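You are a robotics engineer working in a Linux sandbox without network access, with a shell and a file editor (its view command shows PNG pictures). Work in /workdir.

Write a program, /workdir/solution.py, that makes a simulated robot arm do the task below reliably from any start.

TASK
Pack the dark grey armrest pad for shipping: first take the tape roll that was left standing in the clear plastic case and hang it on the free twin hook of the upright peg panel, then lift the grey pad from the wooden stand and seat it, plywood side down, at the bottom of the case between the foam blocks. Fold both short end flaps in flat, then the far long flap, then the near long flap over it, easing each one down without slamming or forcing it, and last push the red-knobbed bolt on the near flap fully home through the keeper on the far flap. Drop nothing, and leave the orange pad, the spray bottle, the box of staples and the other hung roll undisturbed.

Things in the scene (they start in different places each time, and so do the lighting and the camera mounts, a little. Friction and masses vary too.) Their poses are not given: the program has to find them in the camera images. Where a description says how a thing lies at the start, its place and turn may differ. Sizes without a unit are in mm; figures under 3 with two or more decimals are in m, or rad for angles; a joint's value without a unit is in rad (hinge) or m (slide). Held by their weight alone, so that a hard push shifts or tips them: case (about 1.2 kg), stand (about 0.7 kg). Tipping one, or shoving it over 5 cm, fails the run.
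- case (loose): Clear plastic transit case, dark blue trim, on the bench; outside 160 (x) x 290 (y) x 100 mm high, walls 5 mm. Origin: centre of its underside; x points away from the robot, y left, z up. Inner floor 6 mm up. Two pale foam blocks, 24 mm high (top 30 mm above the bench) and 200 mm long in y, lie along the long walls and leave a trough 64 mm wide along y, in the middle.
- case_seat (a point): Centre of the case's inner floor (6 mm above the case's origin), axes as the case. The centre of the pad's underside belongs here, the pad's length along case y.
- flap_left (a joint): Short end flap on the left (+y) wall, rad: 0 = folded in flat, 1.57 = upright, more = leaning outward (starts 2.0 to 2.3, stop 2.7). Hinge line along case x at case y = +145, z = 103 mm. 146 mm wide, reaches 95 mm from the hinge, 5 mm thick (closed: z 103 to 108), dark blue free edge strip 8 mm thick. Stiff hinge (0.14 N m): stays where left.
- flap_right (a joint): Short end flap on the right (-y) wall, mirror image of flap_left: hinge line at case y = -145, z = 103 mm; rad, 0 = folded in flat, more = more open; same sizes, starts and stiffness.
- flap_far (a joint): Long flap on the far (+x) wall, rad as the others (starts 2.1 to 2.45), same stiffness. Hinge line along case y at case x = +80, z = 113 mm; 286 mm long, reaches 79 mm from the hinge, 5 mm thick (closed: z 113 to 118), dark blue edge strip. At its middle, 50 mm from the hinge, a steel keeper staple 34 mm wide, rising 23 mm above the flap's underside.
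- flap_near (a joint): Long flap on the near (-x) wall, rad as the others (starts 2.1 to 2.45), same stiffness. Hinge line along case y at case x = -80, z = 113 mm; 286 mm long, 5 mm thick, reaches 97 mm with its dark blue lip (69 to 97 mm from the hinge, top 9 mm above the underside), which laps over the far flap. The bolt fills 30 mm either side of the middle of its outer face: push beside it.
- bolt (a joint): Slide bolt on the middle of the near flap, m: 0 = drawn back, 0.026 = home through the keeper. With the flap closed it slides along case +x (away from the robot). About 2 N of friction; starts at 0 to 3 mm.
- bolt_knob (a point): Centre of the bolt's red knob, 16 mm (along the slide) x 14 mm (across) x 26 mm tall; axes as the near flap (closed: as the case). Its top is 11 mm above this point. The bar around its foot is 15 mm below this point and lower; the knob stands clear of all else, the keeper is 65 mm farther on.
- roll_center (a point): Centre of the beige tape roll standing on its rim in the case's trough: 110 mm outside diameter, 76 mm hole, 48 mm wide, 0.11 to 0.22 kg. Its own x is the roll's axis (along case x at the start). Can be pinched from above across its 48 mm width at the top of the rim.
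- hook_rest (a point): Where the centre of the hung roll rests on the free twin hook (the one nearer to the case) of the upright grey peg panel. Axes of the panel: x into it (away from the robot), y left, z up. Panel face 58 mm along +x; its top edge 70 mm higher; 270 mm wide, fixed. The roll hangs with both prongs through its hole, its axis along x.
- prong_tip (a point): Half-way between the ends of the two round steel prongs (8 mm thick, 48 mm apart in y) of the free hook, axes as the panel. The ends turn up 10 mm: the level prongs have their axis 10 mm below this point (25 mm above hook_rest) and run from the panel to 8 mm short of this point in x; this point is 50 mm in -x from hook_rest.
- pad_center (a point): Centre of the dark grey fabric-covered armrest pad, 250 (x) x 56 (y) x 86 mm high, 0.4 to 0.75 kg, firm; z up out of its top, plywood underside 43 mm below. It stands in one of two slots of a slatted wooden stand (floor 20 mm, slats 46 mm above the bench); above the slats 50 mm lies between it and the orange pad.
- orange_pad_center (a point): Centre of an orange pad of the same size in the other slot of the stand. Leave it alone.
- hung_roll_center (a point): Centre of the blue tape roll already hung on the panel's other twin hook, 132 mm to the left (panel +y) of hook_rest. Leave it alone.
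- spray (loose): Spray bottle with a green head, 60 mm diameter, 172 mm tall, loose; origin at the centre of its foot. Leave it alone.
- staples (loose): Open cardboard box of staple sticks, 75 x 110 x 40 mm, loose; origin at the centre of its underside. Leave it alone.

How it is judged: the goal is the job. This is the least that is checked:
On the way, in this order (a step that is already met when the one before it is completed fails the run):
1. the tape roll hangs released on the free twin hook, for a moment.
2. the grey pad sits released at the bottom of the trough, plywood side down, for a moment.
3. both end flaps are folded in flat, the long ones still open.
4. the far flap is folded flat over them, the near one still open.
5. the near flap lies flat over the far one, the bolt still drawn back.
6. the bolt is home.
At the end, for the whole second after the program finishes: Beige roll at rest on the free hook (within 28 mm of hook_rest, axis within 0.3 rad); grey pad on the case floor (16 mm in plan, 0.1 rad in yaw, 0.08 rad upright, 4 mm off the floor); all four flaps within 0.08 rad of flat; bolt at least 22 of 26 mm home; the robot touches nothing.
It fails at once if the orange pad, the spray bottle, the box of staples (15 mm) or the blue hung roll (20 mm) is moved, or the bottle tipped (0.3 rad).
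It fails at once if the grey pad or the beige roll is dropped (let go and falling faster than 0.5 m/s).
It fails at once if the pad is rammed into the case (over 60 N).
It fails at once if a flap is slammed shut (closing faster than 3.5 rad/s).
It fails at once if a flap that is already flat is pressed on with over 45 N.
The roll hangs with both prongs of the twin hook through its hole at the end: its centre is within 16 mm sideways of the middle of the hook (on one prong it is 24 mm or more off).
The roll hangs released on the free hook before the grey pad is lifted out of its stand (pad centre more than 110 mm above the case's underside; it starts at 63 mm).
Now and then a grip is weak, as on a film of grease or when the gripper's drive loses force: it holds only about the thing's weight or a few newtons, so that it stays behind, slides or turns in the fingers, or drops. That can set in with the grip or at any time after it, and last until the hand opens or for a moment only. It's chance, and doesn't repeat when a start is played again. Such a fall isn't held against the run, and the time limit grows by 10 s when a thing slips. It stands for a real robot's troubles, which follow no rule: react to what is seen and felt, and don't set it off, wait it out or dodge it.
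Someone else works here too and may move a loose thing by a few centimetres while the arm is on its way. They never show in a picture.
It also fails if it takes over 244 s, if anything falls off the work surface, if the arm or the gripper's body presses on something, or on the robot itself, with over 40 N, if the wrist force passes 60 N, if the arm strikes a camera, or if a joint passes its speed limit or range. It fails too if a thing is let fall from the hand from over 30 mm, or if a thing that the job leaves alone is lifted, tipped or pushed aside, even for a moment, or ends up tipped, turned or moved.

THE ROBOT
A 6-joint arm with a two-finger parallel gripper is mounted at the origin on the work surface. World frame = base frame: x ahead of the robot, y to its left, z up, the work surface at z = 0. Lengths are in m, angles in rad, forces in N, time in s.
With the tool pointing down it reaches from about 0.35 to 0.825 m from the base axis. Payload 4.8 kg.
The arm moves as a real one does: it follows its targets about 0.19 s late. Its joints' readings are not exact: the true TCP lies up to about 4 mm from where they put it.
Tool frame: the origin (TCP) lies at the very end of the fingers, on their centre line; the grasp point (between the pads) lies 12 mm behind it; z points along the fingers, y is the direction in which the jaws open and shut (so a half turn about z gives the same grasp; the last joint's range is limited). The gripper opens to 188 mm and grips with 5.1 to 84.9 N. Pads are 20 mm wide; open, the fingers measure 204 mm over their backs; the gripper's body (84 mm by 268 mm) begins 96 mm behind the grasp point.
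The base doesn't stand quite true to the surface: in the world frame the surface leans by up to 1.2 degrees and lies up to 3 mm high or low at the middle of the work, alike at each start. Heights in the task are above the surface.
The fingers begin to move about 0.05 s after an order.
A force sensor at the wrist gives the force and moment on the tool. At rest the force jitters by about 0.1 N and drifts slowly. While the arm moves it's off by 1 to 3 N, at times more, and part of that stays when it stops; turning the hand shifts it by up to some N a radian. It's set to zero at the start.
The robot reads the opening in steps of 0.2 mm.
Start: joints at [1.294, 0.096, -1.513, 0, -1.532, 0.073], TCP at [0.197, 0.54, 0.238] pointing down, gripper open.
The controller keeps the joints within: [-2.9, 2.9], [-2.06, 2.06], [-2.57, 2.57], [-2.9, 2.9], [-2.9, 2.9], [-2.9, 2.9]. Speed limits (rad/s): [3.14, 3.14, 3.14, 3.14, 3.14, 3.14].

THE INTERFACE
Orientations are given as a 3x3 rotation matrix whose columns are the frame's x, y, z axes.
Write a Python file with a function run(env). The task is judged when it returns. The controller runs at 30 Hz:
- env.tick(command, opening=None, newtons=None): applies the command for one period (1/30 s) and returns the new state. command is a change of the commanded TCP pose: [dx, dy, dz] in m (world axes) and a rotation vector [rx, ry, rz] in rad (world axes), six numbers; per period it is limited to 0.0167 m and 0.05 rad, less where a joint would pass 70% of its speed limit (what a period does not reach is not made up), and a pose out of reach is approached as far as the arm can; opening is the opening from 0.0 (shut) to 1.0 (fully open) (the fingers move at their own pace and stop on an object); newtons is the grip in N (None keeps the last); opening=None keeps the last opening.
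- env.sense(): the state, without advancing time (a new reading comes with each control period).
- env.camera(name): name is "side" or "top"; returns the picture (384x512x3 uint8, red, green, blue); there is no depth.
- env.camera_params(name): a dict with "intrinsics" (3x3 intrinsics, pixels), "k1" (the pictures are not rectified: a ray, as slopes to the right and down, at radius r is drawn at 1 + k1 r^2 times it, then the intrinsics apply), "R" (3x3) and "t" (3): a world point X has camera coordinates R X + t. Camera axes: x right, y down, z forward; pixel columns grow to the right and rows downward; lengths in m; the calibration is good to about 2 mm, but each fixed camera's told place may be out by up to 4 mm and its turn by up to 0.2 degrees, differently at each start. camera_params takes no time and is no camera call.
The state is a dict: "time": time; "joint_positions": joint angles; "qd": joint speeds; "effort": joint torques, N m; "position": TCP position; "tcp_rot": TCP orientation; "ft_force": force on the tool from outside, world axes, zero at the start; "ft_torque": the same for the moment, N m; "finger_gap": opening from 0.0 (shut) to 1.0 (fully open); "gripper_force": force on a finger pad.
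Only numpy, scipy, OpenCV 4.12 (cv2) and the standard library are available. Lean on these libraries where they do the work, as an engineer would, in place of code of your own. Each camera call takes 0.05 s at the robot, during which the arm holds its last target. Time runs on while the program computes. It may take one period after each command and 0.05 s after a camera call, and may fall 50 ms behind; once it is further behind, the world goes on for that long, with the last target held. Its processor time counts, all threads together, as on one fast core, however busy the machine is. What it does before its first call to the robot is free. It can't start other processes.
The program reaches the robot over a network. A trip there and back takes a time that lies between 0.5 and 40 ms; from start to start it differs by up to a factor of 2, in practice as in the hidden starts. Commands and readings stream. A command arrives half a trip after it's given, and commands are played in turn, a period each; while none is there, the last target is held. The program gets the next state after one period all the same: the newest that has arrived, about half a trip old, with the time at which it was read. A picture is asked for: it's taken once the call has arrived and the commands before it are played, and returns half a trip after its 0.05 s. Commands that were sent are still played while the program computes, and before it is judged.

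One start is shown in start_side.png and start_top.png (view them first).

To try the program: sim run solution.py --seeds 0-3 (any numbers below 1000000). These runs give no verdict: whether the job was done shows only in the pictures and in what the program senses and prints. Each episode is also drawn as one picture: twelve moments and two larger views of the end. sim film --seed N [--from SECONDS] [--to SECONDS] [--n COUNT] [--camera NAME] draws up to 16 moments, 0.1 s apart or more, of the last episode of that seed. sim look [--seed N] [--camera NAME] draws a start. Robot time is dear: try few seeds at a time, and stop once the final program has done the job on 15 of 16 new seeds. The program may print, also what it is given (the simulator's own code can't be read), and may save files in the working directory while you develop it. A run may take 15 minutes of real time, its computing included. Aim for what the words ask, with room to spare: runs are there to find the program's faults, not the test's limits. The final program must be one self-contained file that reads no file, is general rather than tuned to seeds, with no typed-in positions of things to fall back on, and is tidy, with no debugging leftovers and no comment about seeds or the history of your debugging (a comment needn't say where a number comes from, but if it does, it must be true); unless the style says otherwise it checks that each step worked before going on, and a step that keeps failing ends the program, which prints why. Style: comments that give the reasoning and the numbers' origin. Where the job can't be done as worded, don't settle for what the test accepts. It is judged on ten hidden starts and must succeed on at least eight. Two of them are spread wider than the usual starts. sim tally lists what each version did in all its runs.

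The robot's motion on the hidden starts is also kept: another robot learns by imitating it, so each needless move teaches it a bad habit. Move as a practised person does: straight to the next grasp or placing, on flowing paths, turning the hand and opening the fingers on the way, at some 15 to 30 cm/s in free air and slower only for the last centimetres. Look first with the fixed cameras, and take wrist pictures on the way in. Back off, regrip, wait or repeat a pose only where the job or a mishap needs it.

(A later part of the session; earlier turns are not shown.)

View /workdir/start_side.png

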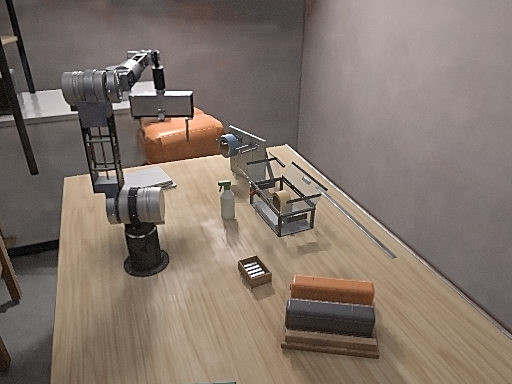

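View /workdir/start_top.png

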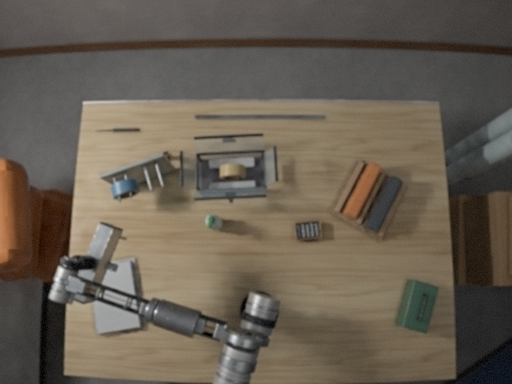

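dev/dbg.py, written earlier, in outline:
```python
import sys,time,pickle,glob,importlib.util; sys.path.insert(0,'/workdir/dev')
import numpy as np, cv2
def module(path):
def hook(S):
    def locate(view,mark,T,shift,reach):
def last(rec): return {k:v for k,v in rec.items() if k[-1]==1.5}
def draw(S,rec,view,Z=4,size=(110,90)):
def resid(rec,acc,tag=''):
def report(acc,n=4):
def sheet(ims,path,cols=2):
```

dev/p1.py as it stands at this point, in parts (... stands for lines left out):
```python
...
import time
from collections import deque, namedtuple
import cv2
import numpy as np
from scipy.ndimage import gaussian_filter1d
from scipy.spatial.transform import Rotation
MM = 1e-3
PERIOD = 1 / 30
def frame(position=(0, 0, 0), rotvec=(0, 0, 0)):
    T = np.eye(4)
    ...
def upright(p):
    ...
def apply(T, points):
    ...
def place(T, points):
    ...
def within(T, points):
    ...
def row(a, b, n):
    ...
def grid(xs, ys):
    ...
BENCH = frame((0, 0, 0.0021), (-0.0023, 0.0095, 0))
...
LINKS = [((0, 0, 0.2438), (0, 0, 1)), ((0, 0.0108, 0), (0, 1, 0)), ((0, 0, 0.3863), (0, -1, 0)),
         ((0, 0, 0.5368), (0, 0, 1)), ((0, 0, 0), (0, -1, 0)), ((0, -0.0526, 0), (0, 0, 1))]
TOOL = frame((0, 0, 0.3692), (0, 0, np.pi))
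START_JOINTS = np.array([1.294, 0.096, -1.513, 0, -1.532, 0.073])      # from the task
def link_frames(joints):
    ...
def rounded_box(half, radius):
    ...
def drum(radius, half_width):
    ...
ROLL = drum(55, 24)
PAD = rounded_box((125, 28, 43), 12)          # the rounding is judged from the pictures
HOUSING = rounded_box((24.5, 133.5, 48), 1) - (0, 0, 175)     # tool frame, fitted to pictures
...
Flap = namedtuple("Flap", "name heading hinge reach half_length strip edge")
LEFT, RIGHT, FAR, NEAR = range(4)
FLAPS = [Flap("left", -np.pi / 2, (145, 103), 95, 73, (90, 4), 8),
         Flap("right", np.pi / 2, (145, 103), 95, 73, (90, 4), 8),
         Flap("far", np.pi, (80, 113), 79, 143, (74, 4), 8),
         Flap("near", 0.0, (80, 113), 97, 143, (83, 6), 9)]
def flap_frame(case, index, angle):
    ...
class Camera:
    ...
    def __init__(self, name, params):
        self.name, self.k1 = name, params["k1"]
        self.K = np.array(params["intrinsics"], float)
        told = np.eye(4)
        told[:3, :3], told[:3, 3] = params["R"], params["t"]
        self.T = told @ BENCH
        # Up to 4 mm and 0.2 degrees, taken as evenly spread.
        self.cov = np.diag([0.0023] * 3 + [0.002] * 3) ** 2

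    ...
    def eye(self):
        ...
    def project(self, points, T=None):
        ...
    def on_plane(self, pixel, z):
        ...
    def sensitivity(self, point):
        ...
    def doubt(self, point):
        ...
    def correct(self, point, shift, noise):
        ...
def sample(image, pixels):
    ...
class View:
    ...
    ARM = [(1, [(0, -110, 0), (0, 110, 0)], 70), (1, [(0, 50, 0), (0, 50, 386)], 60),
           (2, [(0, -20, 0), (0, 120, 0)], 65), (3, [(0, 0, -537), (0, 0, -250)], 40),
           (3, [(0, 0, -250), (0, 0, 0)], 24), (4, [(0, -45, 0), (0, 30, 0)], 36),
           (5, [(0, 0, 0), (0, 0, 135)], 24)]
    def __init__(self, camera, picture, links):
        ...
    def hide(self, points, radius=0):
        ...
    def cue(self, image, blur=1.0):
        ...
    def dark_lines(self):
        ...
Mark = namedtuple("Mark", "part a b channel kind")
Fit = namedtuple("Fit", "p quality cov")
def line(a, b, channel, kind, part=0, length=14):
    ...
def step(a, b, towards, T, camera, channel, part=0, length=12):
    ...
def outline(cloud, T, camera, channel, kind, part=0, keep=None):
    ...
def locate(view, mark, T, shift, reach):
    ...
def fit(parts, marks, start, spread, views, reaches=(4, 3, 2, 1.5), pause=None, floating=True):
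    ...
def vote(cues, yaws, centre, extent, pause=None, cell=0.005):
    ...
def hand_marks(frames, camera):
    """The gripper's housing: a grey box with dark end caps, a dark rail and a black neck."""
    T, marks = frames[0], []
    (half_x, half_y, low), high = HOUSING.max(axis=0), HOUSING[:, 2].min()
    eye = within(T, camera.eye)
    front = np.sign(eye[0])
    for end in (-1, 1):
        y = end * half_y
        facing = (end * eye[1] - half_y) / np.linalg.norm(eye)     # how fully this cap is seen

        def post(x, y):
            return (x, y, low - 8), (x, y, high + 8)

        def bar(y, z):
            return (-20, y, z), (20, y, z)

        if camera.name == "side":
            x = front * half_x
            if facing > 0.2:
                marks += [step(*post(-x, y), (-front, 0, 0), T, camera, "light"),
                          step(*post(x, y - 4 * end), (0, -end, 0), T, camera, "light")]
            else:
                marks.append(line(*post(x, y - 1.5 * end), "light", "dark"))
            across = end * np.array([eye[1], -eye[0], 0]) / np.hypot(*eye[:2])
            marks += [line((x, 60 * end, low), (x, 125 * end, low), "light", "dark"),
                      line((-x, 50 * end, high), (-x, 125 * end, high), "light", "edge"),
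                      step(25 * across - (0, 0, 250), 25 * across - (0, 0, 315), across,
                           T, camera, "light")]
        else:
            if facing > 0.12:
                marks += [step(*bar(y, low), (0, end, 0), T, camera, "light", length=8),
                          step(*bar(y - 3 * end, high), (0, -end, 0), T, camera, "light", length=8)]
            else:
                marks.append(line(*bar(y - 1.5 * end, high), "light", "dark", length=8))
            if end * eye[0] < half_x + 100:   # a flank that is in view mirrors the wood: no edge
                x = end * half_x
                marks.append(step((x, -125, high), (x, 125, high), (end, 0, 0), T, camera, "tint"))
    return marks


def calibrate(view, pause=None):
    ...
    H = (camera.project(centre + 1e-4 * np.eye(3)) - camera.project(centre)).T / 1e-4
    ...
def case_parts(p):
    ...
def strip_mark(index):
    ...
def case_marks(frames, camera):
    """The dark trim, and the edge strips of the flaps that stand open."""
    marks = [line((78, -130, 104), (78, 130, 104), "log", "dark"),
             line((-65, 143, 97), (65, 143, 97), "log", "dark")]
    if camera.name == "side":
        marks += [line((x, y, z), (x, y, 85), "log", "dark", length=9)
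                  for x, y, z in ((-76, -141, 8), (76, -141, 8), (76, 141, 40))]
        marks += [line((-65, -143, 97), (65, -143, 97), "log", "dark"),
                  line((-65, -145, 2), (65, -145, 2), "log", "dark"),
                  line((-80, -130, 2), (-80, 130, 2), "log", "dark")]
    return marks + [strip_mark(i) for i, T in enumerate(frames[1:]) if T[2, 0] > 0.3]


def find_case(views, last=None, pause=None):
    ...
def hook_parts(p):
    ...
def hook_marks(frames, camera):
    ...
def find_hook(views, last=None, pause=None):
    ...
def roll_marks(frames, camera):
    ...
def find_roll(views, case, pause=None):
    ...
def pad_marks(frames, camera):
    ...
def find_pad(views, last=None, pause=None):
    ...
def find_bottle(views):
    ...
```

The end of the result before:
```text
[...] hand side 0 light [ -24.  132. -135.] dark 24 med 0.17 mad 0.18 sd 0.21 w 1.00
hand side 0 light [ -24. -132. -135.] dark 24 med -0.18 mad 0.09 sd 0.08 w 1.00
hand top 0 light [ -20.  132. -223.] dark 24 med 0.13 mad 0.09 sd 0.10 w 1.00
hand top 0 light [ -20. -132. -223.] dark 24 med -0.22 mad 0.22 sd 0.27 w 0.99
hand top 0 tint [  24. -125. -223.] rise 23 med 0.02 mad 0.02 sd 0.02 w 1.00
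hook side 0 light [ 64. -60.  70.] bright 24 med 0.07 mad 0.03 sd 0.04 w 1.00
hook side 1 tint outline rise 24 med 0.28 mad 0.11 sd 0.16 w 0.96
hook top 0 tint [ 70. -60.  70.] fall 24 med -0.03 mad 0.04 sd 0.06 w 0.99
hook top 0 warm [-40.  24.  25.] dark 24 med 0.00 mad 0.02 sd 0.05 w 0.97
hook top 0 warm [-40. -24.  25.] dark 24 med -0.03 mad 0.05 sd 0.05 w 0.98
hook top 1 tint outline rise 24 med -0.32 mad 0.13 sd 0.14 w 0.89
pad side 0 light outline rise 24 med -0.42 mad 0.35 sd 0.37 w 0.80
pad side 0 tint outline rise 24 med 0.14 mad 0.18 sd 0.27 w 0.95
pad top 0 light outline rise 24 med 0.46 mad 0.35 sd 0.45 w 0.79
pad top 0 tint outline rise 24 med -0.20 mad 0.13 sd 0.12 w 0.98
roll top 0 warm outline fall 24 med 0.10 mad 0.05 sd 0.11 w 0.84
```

```bash
cd /workdir; python3 - <<'E'
s=open('dev/p1.py').read()
a=s.index("            across = end * np.array([eye[1]"); b=s.index("        else:\n            if facing > 0.12")
s=s[:a]+"""            marks += [line((x, 60 * end, low), (x, 125 * end, low), "light", "dark"),
                      line((-x, 50 * end, high), (-x, 125 * end, high), "light", "edge")]
"""+s[b:]
s=s.replace("a grey box with dark end caps, a dark rail and a black neck","a grey box with dark end caps and a dark rail along the bottom")
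s=s.replace("((-76, -141, 8), (76, -141, 8), (76, 141, 40))]","((-74.5, -140, 8), (74.5, -140, 8), (74.5, 140, 40))]")
s=s.replace("line((-65, -143, 97), (65, -143, 97)","line((-65, -143, 95.5), (65, -143, 95.5)").replace("line((-65, -145, 2), (65, -145, 2)","line((-65, -145, 4), (65, -145, 4)").replace("line((-80, -130, 2), (-80, 130, 2)","line((-78, -130, 4), (-78, 130, 4)")
s=s.replace("""        self.K = np.array(params["intrinsics"], float)
""","""        self.K = np.array(params["intrinsics"], float)
        self.K[:2, 2] -= 0.5                  # OpenCV counts from the middle of the first pixel
""")
open('dev/p1.py','w').write(s)
E
cat > dev/p2.py <<'E'


# ----------------------------------------------------------------------------------------- arm

class Mishap(Exception):
    """A step went wrong in a way that another try may mend."""


class Slip(Mishap):
    """What was held has left the fingers."""


UP = np.array([0.0, 0, 1])
FREE, CARRY, NEAR_THINGS, CAREFUL, TOUCH = 0.28, 0.24, 0.14, 0.07, 0.025      # m/s
TURN_RATE = 1.0                               # rad/s; a period allows 1.5
FULL_OPENING = 188                            # mm


def pose(position, yaw, pitch=0.0, lean=0.0):
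    """A hand pose. The jaws open along `yaw`; pitch and lean tip the hand about its y and x."""
    return np.r_[position, yaw, pitch, lean]


def hand_axes(p):
    """Rotation of a frame with x along the jaws and z up the fingers."""
    return Rotation.from_euler("ZYX", p[3:]).as_matrix()


POINTING_DOWN = np.array([[0.0, 1, 0], [1, 0, 0], [0, 0, -1]])      # the tool in those axes

# A leg of a path ends at `goal`; its corner is rounded from `rounding` before it to as far after.
Leg = namedtuple("Leg", "goal speed rounding", defaults=(0.0,))


class Arm:
    SMOOTHING = np.hanning(15)[1:-1] / np.hanning(15).sum()       # about 0.45 s

    def __init__(self, env):
        self.env = env
        state = env.sense()
        # The arm starts at known angles, which shows by how much its joints' readings are off.
        self.misreading = np.clip(state["joint_positions"] - START_JOINTS, -0.01, 0.01)
        self.forces = deque(maxlen=6)
        self.read(state)
        self.sent = BENCH @ link_frames(state["joint_positions"] - self.misreading)[-1]
        angles = Rotation.from_matrix(self.links[-1][:3, :3] @ POINTING_DOWN).as_euler("ZYX")
        self.path, self.lead = deque(), np.r_[self.position, angles]
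        self.trail = deque([self.lead] * len(self.SMOOTHING), maxlen=len(self.SMOOTHING))
        self.opening, self.newtons = None, None
        self.held = None                      # width of what is in the fingers
        self.missed = 0                       # periods lost to pictures, still to be made up
        self.busy_since = time.process_time()

    def read(self, state):
        self.time, self.joints = state["time"], state["joint_positions"] - self.misreading
        self.links = link_frames(self.joints)
        self.position = self.links[-1][:3, 3]
        self.reported = np.eye(4)
        self.reported[:3, :3], self.reported[:3, 3] = state["tcp_rot"], state["position"]
        self.force = state["ft_force"] @ BENCH[:3, :3]
        self.moment = state["ft_torque"] @ BENCH[:3, :3]
        self.forces.append(np.r_[self.force, self.moment])
        self.gap, self.squeeze = state["finger_gap"] * FULL_OPENING, state["gripper_force"]

    @property
    def wrench(self):
        """Force and moment, averaged over the last fifth of a second."""
        return np.mean(self.forces, axis=0)

    @property
    def command(self):
        return self.SMOOTHING @ np.array(self.trail)

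    def tick(self):
        """Play one period of the path."""
        for _ in range(2 if self.missed > 0 else 1):
            self.lead = self.path.popleft() if self.path else self.lead
            self.trail.append(self.lead)
        self.missed = max(self.missed - 1, 0)
        command, wanted = self.command, np.eye(4)
        wanted[:3, :3], wanted[:3, 3] = hand_axes(command) @ POINTING_DOWN, command[:3]
        # The controller steers the reported pose, so the misreading is put back in.
        wanted = BENCH @ wanted @ np.linalg.inv(BENCH @ self.links[-1]) @ self.reported
        shift = wanted[:3, 3] - self.sent[:3, 3]
        turn = Rotation.from_matrix(wanted[:3, :3] @ self.sent[:3, :3].T).as_rotvec()
        # Stay inside a period's limits, as the controller would lose the excess.
        share = 1 / max(1, np.linalg.norm(shift) / 0.016, np.linalg.norm(turn) / 0.045)
        self.sent[:3, 3] += share * shift
        self.sent[:3, :3] = frame(rotvec=share * turn)[:3, :3] @ self.sent[:3, :3]
        self.read(self.env.tick(share * np.r_[shift, turn], self.opening, self.newtons))
        self.busy_since = time.process_time()
        if self.held and self.gap < self.held - 15:
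            self.held = None
            raise Slip("it slipped out of the fingers")

    def keep_moving(self):
        """Called from long computations, so that the arm does not stop for them."""
        if time.process_time() - self.busy_since > 0.018:
            self.tick()

    def picture(self, name):
        """A picture and the link frames at its time. It costs two periods: one is played ahead."""
        self.missed += 1
        self.tick()
        before, picture = self.joints, self.env.camera(name)
        self.read(self.env.sense())
        self.missed += 1
        self.busy_since = time.process_time()
        return picture, link_frames((before + self.joints) / 2)

    def plan(self, *legs):
        """Replace what is left of the path."""
        points, speeds = [self.lead], []
        for leg, after in zip(legs, legs[1:] + (None,)):
            if after and leg.rounding:
                ends = [leg.goal + (other - leg.goal) * min(
                    most, leg.rounding / (np.linalg.norm((other - leg.goal)[:3]) + 1e-9))
                    for other, most in ((points[-1], 1), (after.goal, 0.5))]
                u = row(0, 1, 9)[:, None]
                points += list((1 - u) ** 2 * ends[0] + 2 * u * (1 - u) * leg.goal + u ** 2 * ends[1])
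                speeds += list(row(leg.speed, after.speed, 9))
            else:
                points.append(leg.goal)
                speeds.append(leg.speed)
        steps = np.diff(points, axis=0)
        times = np.r_[0, np.cumsum(np.maximum(np.linalg.norm(steps[:, :3], axis=1) / speeds,
                                              np.linalg.norm(steps[:, 3:], axis=1) / TURN_RATE))]
        ticks = np.arange(PERIOD, times[-1] + PERIOD, PERIOD)
        self.path = deque(np.stack([np.interp(ticks, times, c) for c in np.transpose(points)], axis=1))

    def run(self, until=lambda: False, finish=False):
        """Play the path until the lead point is at its end or, with `finish`, the hand is.

        Returns whether `until` came true first. Anything that pushes back hard is a mishap.
        """
        lag = len(self.SMOOTHING) + 6 if finish else 0      # the arm follows 6 periods late
        while self.path or lag > 0:
            lag -= not self.path
            self.tick()
            if until():
                return True
            if np.linalg.norm(self.force) > 28:
                self.halt()
                raise Mishap("the hand ran into something")
        return False

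    def move(self, *legs, **how):
        self.plan(*legs)
        return self.run(**how)

    def wait(self, seconds):
        for _ in range(round(seconds / PERIOD)):
            self.tick()

    def halt(self, direction=None):
        """Stop where the hand is (along `direction`), taking back the command that ran ahead."""
        self.lead = self.command
        ahead = self.lead[:3] - self.position
        self.lead[:3] -= ahead if direction is None else direction * (ahead @ direction)
        self.path.clear()
        self.trail.extend([self.lead] * len(self.trail))

    def meet(self, direction, newtons, *legs, rest=None):
        """Follow the legs until something resists along `direction`; returns whether it did."""
        rest = self.wrench[:3] if rest is None else rest
        met = self.move(*legs, finish=True, until=lambda: (rest - self.force) @ direction > newtons)
        if met:
            self.halt(direction)
        return met

    def open(self, width):
        self.opening, self.held = width / FULL_OPENING, None

    def grip(self, newtons):
        self.opening, self.newtons = 0.0, newtons

    def gripped(self, width):
        """Wait for the fingers to stop, and check that they hold something of this width."""
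        for _ in range(30):
            gap = self.gap
            self.tick()
            if abs(self.gap - gap) < 0.5 and self.squeeze > 1:
                break
        if abs(self.gap - width) > 6:
            raise Mishap(f"the fingers closed to {self.gap:.0f} mm instead of {width}")
        self.held = self.gap


# ----------------------------------------------------------------------------------------- job

ROLL_PINCH = 37           # mm from the roll's centre up to the fingertips: the pads cover its rim
PAD_PINCH = 23            # mm from the pad's centre up to the fingertips
OVER_FLAPS = 0.225        # m; no flap reaches above 0.21
GRIP = 60                 # N


class Job:
    def __init__(self, env):
        self.arm = Arm(env)
        self.cameras = [Camera(name, env.camera_params(name)) for name in ("top", "side")]
        self.case = self.hook = self.pad = self.roll = self.bottle = None

    # Seeing

    def look(self):
        views = []
        for camera in self.cameras:
            views.append(View(camera, *self.arm.picture(camera.name)))
        return views

    def calibrate(self, views):
        for view in views:
            calibrate(view, self.arm.keep_moving)

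    def see_case(self, views):
        found = find_case(views, self.case, self.arm.keep_moving)
        if found.quality < 0.45:
            raise Mishap("the case cannot be made out")
        self.case = found.p

    def see_roll(self, views):
        self.see_case(views)
        self.roll = find_roll(views, self.case, self.arm.keep_moving).p

    def see_pad(self, views):
        self.pad = find_pad(views, self.pad, self.arm.keep_moving).p

    def survey(self):
        self.first_views = views = self.look()
        self.calibrate(views)
        self.see_roll(views)
        self.hook = find_hook(views).p
        self.bottle, _ = find_bottle(views)

    def approach(self, see, route):
        """Travel along route() to its last point, looking again over the last stretch."""
        arm = self.arm
        arm.plan(*route())
        arm.run(until=lambda: len(arm.path) < 6)
        for _ in range(4):
            before = route()[-1]
            see(self.look())
            after = route()[-1]
            moved = np.linalg.norm((after.goal - before.goal)[:3]) + 0.1 * abs(after.goal[3] - before.goal[3])
            if moved < 0.006:
                return
            arm.move(after, finish=True)

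    # The roll

    def take_roll(self):
        arm = self.arm

        def at(height):
            return pose(self.roll[:3] + UP * (ROLL_PINCH * MM + height), self.roll[3])

        clear = self.hook[2] + 0.125
        start = arm.lead
        rise = start + 0.3 * (at(0) - start)
        rise[2] = clear
        arm.open(84)
        self.approach(self.see_roll, lambda: [
            Leg(rise, FREE, 0.1), Leg(at(clear - at(0)[2]), FREE, 0.1), Leg(at(0.06), NEAR_THINGS)])
        if arm.meet(-UP, 6, Leg(at(0.04), NEAR_THINGS), Leg(at(0), CAREFUL)):
            raise Mishap("a finger landed on the roll")
        arm.grip(GRIP)
        views = self.look()
        arm.gripped(48)
        arm.plan(Leg(at(0.02), CAREFUL), Leg(at(0.1), CARRY))
        self.calibrate(views)
        # With the cameras now better known, the first pictures tell more exactly where the roll
        # was, and so how it lies in the fingers, and where the hook is.
        self.hook = find_hook(self.first_views, self.hook, arm.keep_moving).p
        roll = find_roll(self.first_views, self.case, arm.keep_moving).p
        self.roll_in_hand = (roll[:3] - at(0)[:3]) @ hand_axes(at(0)) * (0, 1, 1)

    def hang_roll(self):
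        arm, hook = self.arm, upright(self.hook)
        inward = hook[:3, 0]

        def at(x, z, pitch=0.0):
            """The hand's pose for the roll's centre at (x, 0, z) mm from hook_rest."""
            p = pose(place(hook, (x, 0, z)), self.hook[3], pitch)
            p[:3] -= hand_axes(p) @ self.roll_in_hand
            return p

        x, y, _ = within(hook, np.r_[self.bottle, 0])
        if -150 < x < -30 and abs(y) < 90:
            pitch, way = 0.35, [(-85, 57), (-66, 47), (-12, 46)]
        else:
            pitch, way = 0.0, [(-90, 30), (-70, 30), (-6, 30)]
        over = at(way[0][0] - 8, 125, pitch)
        out = pose([*arm.lead[:2], over[2]], arm.lead[3])
        arm.move(Leg(out, CARRY, 0.06), Leg(over, CARRY, 0.045),
                 Leg(at(*way[0], pitch), NEAR_THINGS), Leg(at(*way[1], pitch), 0.04))
        if arm.meet(inward, 7, Leg(at(*way[2], pitch), CAREFUL, 0.015), Leg(at(0, 12), CAREFUL), Leg(at(0, 10), TOUCH)):
            raise Mishap("the roll met a prong")
        if not arm.meet(-UP, 2.5, Leg(at(0, -12), TOUCH)):
            raise Mishap("the hook did not take the roll's weight")
        print("hung at", within(hook, arm.position + self.roll_in_hand).round(1), arm.wrench.round(2))
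        arm.open(70)
        arm.wait(0.2)
        arm.move(Leg(arm.lead + pose(0.03 * UP, 0), NEAR_THINGS))

    # The pad

    def take_pad(self):
        arm = self.arm

        def at(height):
            return pose(self.pad[:3] + UP * (PAD_PINCH * MM + height), self.pad[3] - np.pi / 2)

        self.see_pad(self.first_views)
        up = arm.lead.copy()
        up[2] = self.hook[2] + 0.115
        arm.open(88)
        self.approach(self.see_pad, lambda: [
            Leg(up, FREE, 0.04), Leg(at(0.16), FREE, 0.08), Leg(at(0.06), NEAR_THINGS)])
        if arm.meet(-UP, 6, Leg(at(0.04), NEAR_THINGS), Leg(at(0), CAREFUL)):
            raise Mishap("a finger landed on the pad")
        arm.grip(GRIP)
        views = self.look()
        arm.gripped(56)
        print("pad gripped", arm.wrench.round(2), arm.gap)
        arm.plan(Leg(at(0.03), CAREFUL), Leg(at(0.12), CARRY))
        self.calibrate(views)

    def seat_pad(self):
        arm = self.arm

        def at(height):
            return pose(place(upright(self.case), (0, 0, 49 + PAD_PINCH + height)), self.case[3])

        up = arm.lead.copy()
        up[2] = 0.30
        self.approach(self.see_case, lambda: [
            Leg(up, CARRY, 0.04), Leg(at(228), CARRY, 0.05), Leg(at(150), NEAR_THINGS)])
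        arm.move(Leg(at(45), NEAR_THINGS))
        met = arm.meet(-UP, 9, Leg(at(16), 0.04), Leg(at(-8), TOUCH))
        height = (arm.position - at(0)[:3])[2]
        print("seated", met, within(upright(self.case), arm.position).round(1), arm.wrench.round(2))
        if not met or height > 0.01:
            raise Mishap("the pad did not reach the floor")
        arm.open(80)
        views = self.look()
        arm.plan(Leg(at(40), NEAR_THINGS), Leg(at(100), FREE))
        self.calibrate(views)
        arm.run()

    # The flaps and the bolt

    def fold(self, index):
        arm, flap = self.arm, FLAPS[index]
        half = 10 if index in (LEFT, RIGHT) else 8        # half the closed fingers' thickness
        radius = flap.reach - (12 if index == NEAR else 17)
        face = flap.edge if index == NEAR else 5
        along = {FAR: 45, NEAR: -52}.get(index, 0)

        def at(x, z):
            """The pose with the fingers' leading lower edge at (x, z) mm in the shut flap's frame."""
            shut = flap_frame(upright(self.case), index, 0)
            return pose(place(shut, (x - half, along, z)), self.case[3])

        def pushing(angle):
            """Where that edge is while the flap stands at this angle."""
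            c, s = np.cos(angle), np.sin(angle)
            if angle > np.pi / 2:
                return flap.reach * c - flap.edge * s, flap.reach * (s - 1) + radius + flap.edge * c
            return radius * c - face * s, radius * s + face * c

        def route():
            x, z = pushing(self.case[4 + index])
            over = (OVER_FLAPS + 0.01) / MM - flap.hinge[1]
            up = pose([*arm.lead[:2], OVER_FLAPS + 0.01], arm.lead[3])
            return [Leg(up, FREE, 0.05), Leg(at(x - 24, over), FREE, 0.025), Leg(at(x - 20, over - 25), NEAR_THINGS)]

        arm.open(0)
        self.approach(self.see_case, route)
        angle = self.case[4 + index]
        x, z = pushing(angle)
        arc = [Leg(at(*pushing(a)), 0.10) for a in np.arange(angle, 0.3, -0.1)]
        arm.move(Leg(at(x - 14, z), NEAR_THINGS), Leg(at(x, z), CAREFUL), *arc)
        met = arm.meet(-UP, 7, Leg(at(*pushing(0.15)), 0.05), Leg(at(*pushing(0)), TOUCH), Leg(at(radius, face - 7), TOUCH), rest=np.zeros(3))
        height = (arm.position - at(radius, face)[:3])[2]
        print(flap.name, met, round(height / MM, 1), arm.wrench.round(2))
        self.case[4 + index] = 0

    def shoot_bolt(self):
        arm = self.arm

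        def at(x, y, z):
            return pose(place(upright(self.case), (x, y, z)), self.case[3])

        arm.move(Leg(arm.lead + pose(0.03 * UP, 0), NEAR_THINGS, 0.02), Leg(at(-72, -25, 160), NEAR_THINGS, 0.02), Leg(at(-70, 0, 143), CAREFUL))
        met = arm.meet(upright(self.case)[:3, 0], 5, Leg(at(-15, 0, 143), 0.03), rest=np.zeros(3))
        print("bolt", met, within(upright(self.case), arm.position).round(1), arm.wrench.round(2))
        arm.move(Leg(arm.lead - pose(0.012 * upright(self.case)[:3, 0], 0), CAREFUL, 0.01), Leg(at(-70, 0, 230), NEAR_THINGS), finish=True)
        self.look()


def run(env):
    job = Job(env)
    try:
        job.survey()
        job.take_roll()
        job.hang_roll()
        job.take_pad()
        job.seat_pad()
        for index in (RIGHT, LEFT, FAR, NEAR):
            job.fold(index)
        job.shoot_bolt()
    except Mishap as mishap:
        print(f"Stopped at {job.arm.time:.1f} s: {mishap}")
        job.arm.held = None
        job.arm.halt()
        job.arm.wait(1)
        job.look()
E
cat > dev/rec.py <<'E'
"""Development wrapper: runs solution.py and records everything it sent and sensed."""
import sys,time,pickle,traceback,importlib.util,builtins
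import numpy as np
sp=importlib.util.spec_from_file_location('S','/workdir/solution.py'); S=importlib.util.module_from_spec(sp); sp.loader.exec_module(S)
class Proxy:
    def __init__(s,env): s.env=env; s.log=[]; s.shots=[]; s.ev=[]; s.t=0
    def sense(s): return s.env.sense()
    def camera_params(s,n): return s.env.camera_params(n)
    def tick(s,c,o=None,n=None):
        st=s.env.tick(c,o,n); s.log.append(dict(st,c=np.array(c),o=o)); s.t=st['time']; return st
    def camera(s,n):
        a=s.env.sense(); im=s.env.camera(n); s.shots.append(dict(n=n,im=im,a=a,b=s.env.sense())); return im
def run(env):
    px=Proxy(env); s0=env.sense()
    def wrap(name):
        f=getattr(S,name)
        def g(*a,**k):
            r=f(*a,**k); px.ev.append((px.t,name,tuple(r) if isinstance(r,tuple) else r,len(px.shots))); return r
        setattr(S,name,g)
    for n in dir(S):
        if n.startswith('find_') or n=='calibrate': wrap(n)
    def wrapm(name):
        f=getattr(S.Job,name)
        def g(self,*a,**k):
            px.ev.append((px.t,'>'+name,a,len(px.shots))); return f(self,*a,**k)
        setattr(S.Job,name,g)
    for n in('take_roll','hang_roll','take_pad','seat_pad','fold','shoot_bolt'): wrapm(n)
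    S.print=lambda *a:builtins.print('%.1f'%px.t,*a)
    try: S.run(px)
    except Exception: builtins.print(traceback.format_exc())
    finally:
        tag='%d'%(time.time()*1e6%1e12); builtins.print('tag',tag)
        pickle.dump(dict(log=px.log,shots=px.shots,ev=px.ev,s0=s0,top_p=env.camera_params('top'),side_p=env.camera_params('side')),open('/workdir/data/r_%s.pkl'%tag,'wb'))
E
cat > dev/go.sh <<'E'
#!/bin/bash
cd /workdir; sim run ${2:-dev/rec.py} --seeds $1 > /tmp/o.txt; python3 - <<'P'
import re,os
t=open('/tmp/o.txt').read()
for blk in re.split(r'(?m)^(?=seed \d+:)',t):
    m=re.match(r'seed (\d+):',blk); g=re.search(r'tag (\d+)',blk)
    if m and g: os.rename(f'data/r_{g[1]}.pkl',f'data/run{m[1]}.pkl')
print(re.sub(r' *tag \d+\n','',t))
P
E
chmod +x dev/go.sh; cat dev/p1.py dev/p2.py > solution.py; time dev/go.sh 4
```

```text
seed 4: ran (55.18 s, 0.06 s of it while the program computed)
  peaks (forces smoothed over 0.04 s; joint_speed as a share of its limit): {'wrist_N': 15.09, 'joint_speed': 0.32}
  printed:
    15.8 hung at [-1.2  0.4  2.7] [ 0.3   0.16 -0.71  0.06  0.02 -0.01]
    21.8 pad gripped [ 0.46  1.63  0.02 -0.02 -0.06 -0.  ] 55.63764880952381
    27.6 seated True [ 0.2 -0.5 71.5] [ 0.06 -0.03 -2.53  0.17  0.24  0.04]
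    32.8 right True -0.3 [ 0.68  1.11  4.91  0.28 -0.05  0.01]
    39.9 left True -0.2 [-1.38 -0.2   3.52 -0.11  0.4  -0.  ]
    44.3 far True 0.0 [-1.65  0.8   3.49  0.22  0.49 -0.  ]
    49.1 near True -0.6 [ 0.91  0.58  2.31  0.16 -0.09  0.01]
    52.2 bolt True [-23.9  -0.7 142.6] [-2.26  1.91  0.46  0.46  0.7   0.04]
seed 4 drawn, picture: /workdir/pics/film_29_4.png
1 run


real	1m4.145s
user	0m0.055s
sys	0m0.024s
```

View /workdir/pics/film_29_4.png

```bash
cd /workdir; cat > dev/plot.py <<'E'
from dbg import *
def plot(seed,t0=0,t1=1e9,out='/tmp/plot.png'):
    d=pickle.load(open(f'/workdir/data/run{seed}.pkl','rb')); L=[l for l in d['log'] if t0<=l['time']<=t1]
    t=np.array([l['time'] for l in L]); P=np.array([l['position'] for l in L]); F=np.array([l['ft_force'] for l in L]); M=np.array([l['ft_torque'] for l in L])
    v=np.r_[0,np.linalg.norm(np.diff(P,axis=0),axis=1)/np.maximum(np.diff(t),1e-3)]
    rows=[('speed,z',np.c_[v,P[:,2]],0,0.35),('F',F,-12,16),('M',M,-1,1),('gap,sq',np.array([(l['finger_gap']*188,l['gripper_force']) for l in L]),0,100)]
    W,H=1900,240; im=np.full((H*len(rows),W,3),255,np.uint8); X=lambda tt:((np.asarray(tt)-t[0])/(t[-1]-t[0])*(W-60)+50).astype(int)
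    for k,(n,Y,lo,hi) in enumerate(rows):
        fy=lambda y:(H*(k+1)-10-(np.clip(y,lo,hi)-lo)/(hi-lo)*(H-20)).astype(int)
        for y in np.linspace(lo,hi,8 if k<2 else 5): cv2.line(im,(50,int(fy(y))),(W,int(fy(y))),(220,220,220)); cv2.putText(im,'%.3g'%y,(2,int(fy(y))),0,.4,(0,0,0))
        for y,c in zip(Y.T,((0,0,255),(0,160,0),(255,0,0))): cv2.polylines(im,[np.c_[X(t),fy(y)].astype(np.int32)],False,c,1,cv2.LINE_AA)
        cv2.putText(im,n,(60,H*k+20),0,.5,(0,0,0))
    for tt in np.arange(np.ceil(t[0]),t[-1],1 if t[-1]-t[0]<30 else 2): cv2.putText(im,'%d'%tt,(int(X(tt))-5,H+8),0,.4,(0,0,0))
    for s in d['shots']:
        if t0<=s['a']['time']<=t1: cv2.circle(im,(int(X(s['a']['time'])),8),3,(0,0,0),-1)
    for e in d['ev']:
        if e[1][0]=='>' and t0<=e[0]<=t1: cv2.line(im,(int(X(e[0])),0),(int(X(e[0])),H*4),(150,150,150)); cv2.putText(im,e[1],(int(X(e[0])),35),0,.45,(0,0,0))
    cv2.imwrite(out,im)
def events(seed):
    d=pickle.load(open(f'/workdir/data/run{seed}.pkl','rb'))
    for t,n,r,k in d['ev']:
        if n=='calibrate': print('%.1f'%t,n,r[0].round(2),'%.2f'%r[1])
        elif n[0]=='>': print('%.1f'%t,n,*r)
        elif r is None or not isinstance(r,tuple) or len(r)!=3: print('%.1f'%t,n,r)
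        else: print('%.1f'%t,n,*(r[0]*1e3).round(1),'q%.2f'%r[1])
if __name__=='__main__':
    plot(sys.argv[1],*map(float,sys.argv[2:])); events(sys.argv[1])
E
python3 dev/plot.py 4
```

View /tmp/plot.png

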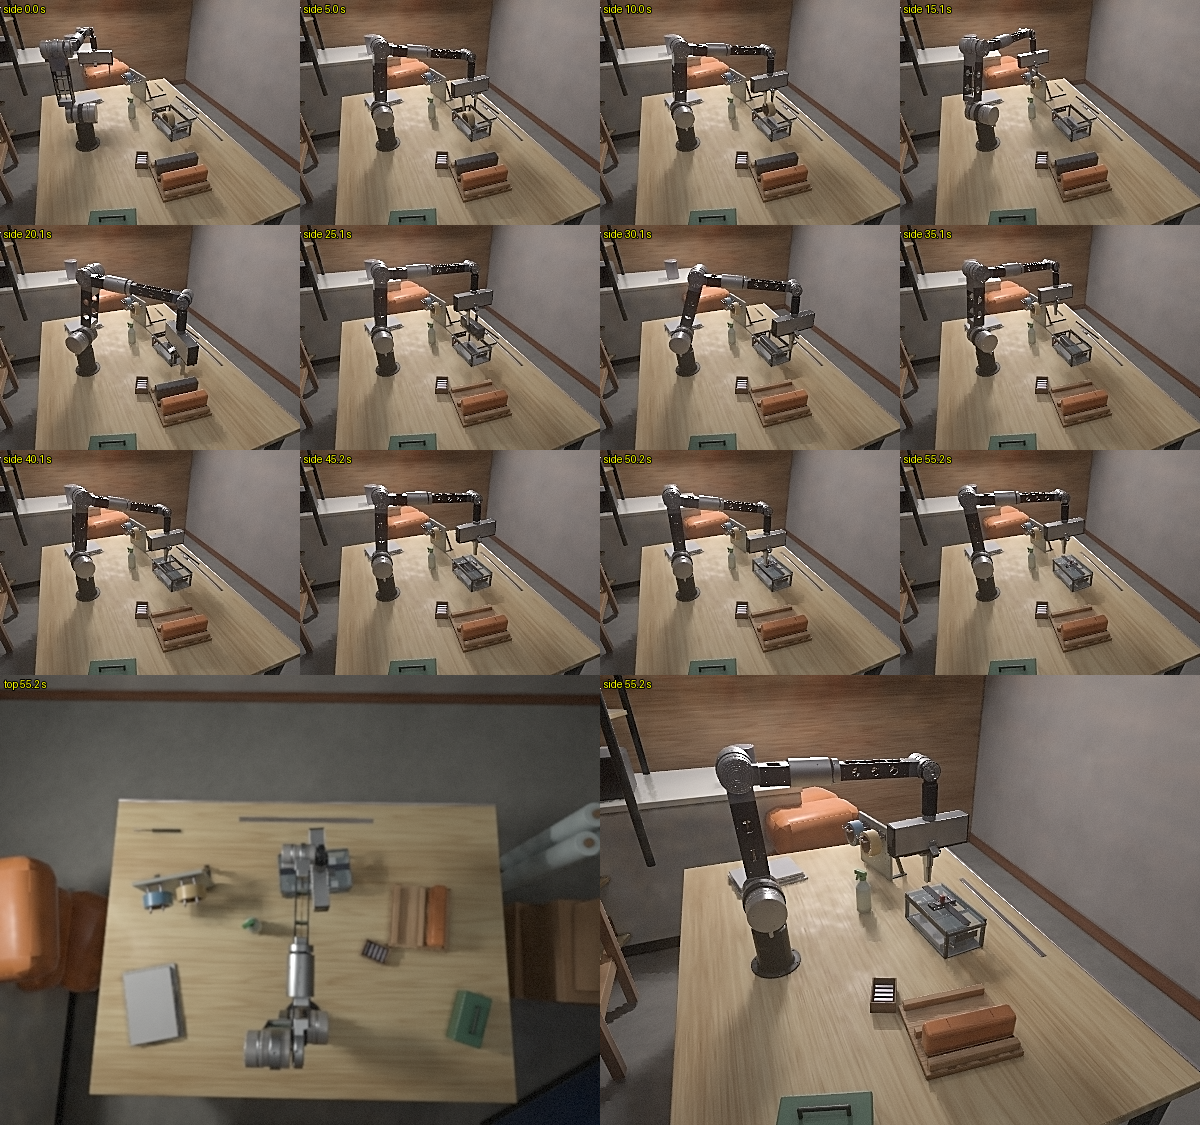

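```text
0.1 calibrate [-0.05  0.59] 1.00
0.2 calibrate [-0.18 -0.07] 0.96
0.3 find_case 591.3 -39.5 -0.5 91.0 2176.5 2078.3 2240.0 2218.7 q0.92
0.3 find_roll 587.5 -3.8 60.5 76.5 q0.80
0.3 find_hook 480.6 440.7 174.3 207.4 -3.3 q0.94
0.3 find_bottle (array([0.37 , 0.208]), 0.6661760210990906)
0.3 >take_roll
3.7 find_case 591.8 -38.8 -0.3 90.5 2162.3 2082.7 2208.4 2232.1 q0.93
3.7 find_roll 584.4 -15.8 60.6 86.6 q0.62
4.7 find_case 591.7 -39.3 -0.5 90.9 2167.8 2078.2 2217.4 2229.7 q0.89
4.7 find_roll 588.2 -1.4 60.5 90.9 q0.00
5.8 find_case 591.4 -38.6 -0.4 92.6 2153.8 2084.5 2221.6 2226.9 q0.90
5.8 find_roll 583.7 -13.5 60.6 90.7 q0.62
6.8 find_case 591.6 -39.4 -0.5 90.4 2169.2 2076.7 2216.4 2229.8 q0.89
6.8 find_roll 587.6 4.4 60.5 90.4 q0.00
9.2 calibrate [0.8  0.21] 0.60
9.2 calibrate [ 0.49 -0.32] 0.79
9.3 find_hook 481.4 442.8 171.7 208.5 -3.9 q0.91
9.3 find_roll 588.0 -1.7 60.6 76.3 q0.80
9.3 >hang_roll
16.2 >take_pad
16.2 find_pad 429.1 -439.3 62.2 -77.4 q0.82
20.1 find_pad 429.4 -439.4 62.2 -74.3 q0.72
21.8 calibrate [-0.06  0.04] 0.99
21.8 calibrate [0.8  1.09] 0.77
21.8 >seat_pad
25.0 find_case 590.8 -37.0 -0.6 92.7 2162.5 2079.4 2225.2 2221.8 q0.83
27.7 calibrate [0.08 1.21] 0.31
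27.7 calibrate [-0.17 -0.22] 0.87
28.2 >fold 1
29.5 find_case 590.9 -38.5 -0.1 88.1 2188.4 0.0 2250.4 2222.3 q0.93
32.8 >fold 0
34.6 find_case 591.4 -35.7 -0.7 92.4 2244.0 0.0 2240.1 2218.2 q0.93
35.6 find_case 591.2 -37.9 -0.3 92.4 2187.8 0.0 2240.0 2216.5 q0.92
36.5 find_case 591.2 -37.8 -0.3 92.4 0.0 0.0 2239.3 2217.3 q0.93
39.9 >fold 2
41.3 find_case 592.1 -41.0 -0.5 86.9 0.0 0.0 0.0 2221.4 q0.84
44.3 >fold 3
45.6 find_case 593.3 -41.6 0.1 70.2 0.0 0.0 0.0 0.0 q0.74
49.1 >shoot_bolt
```

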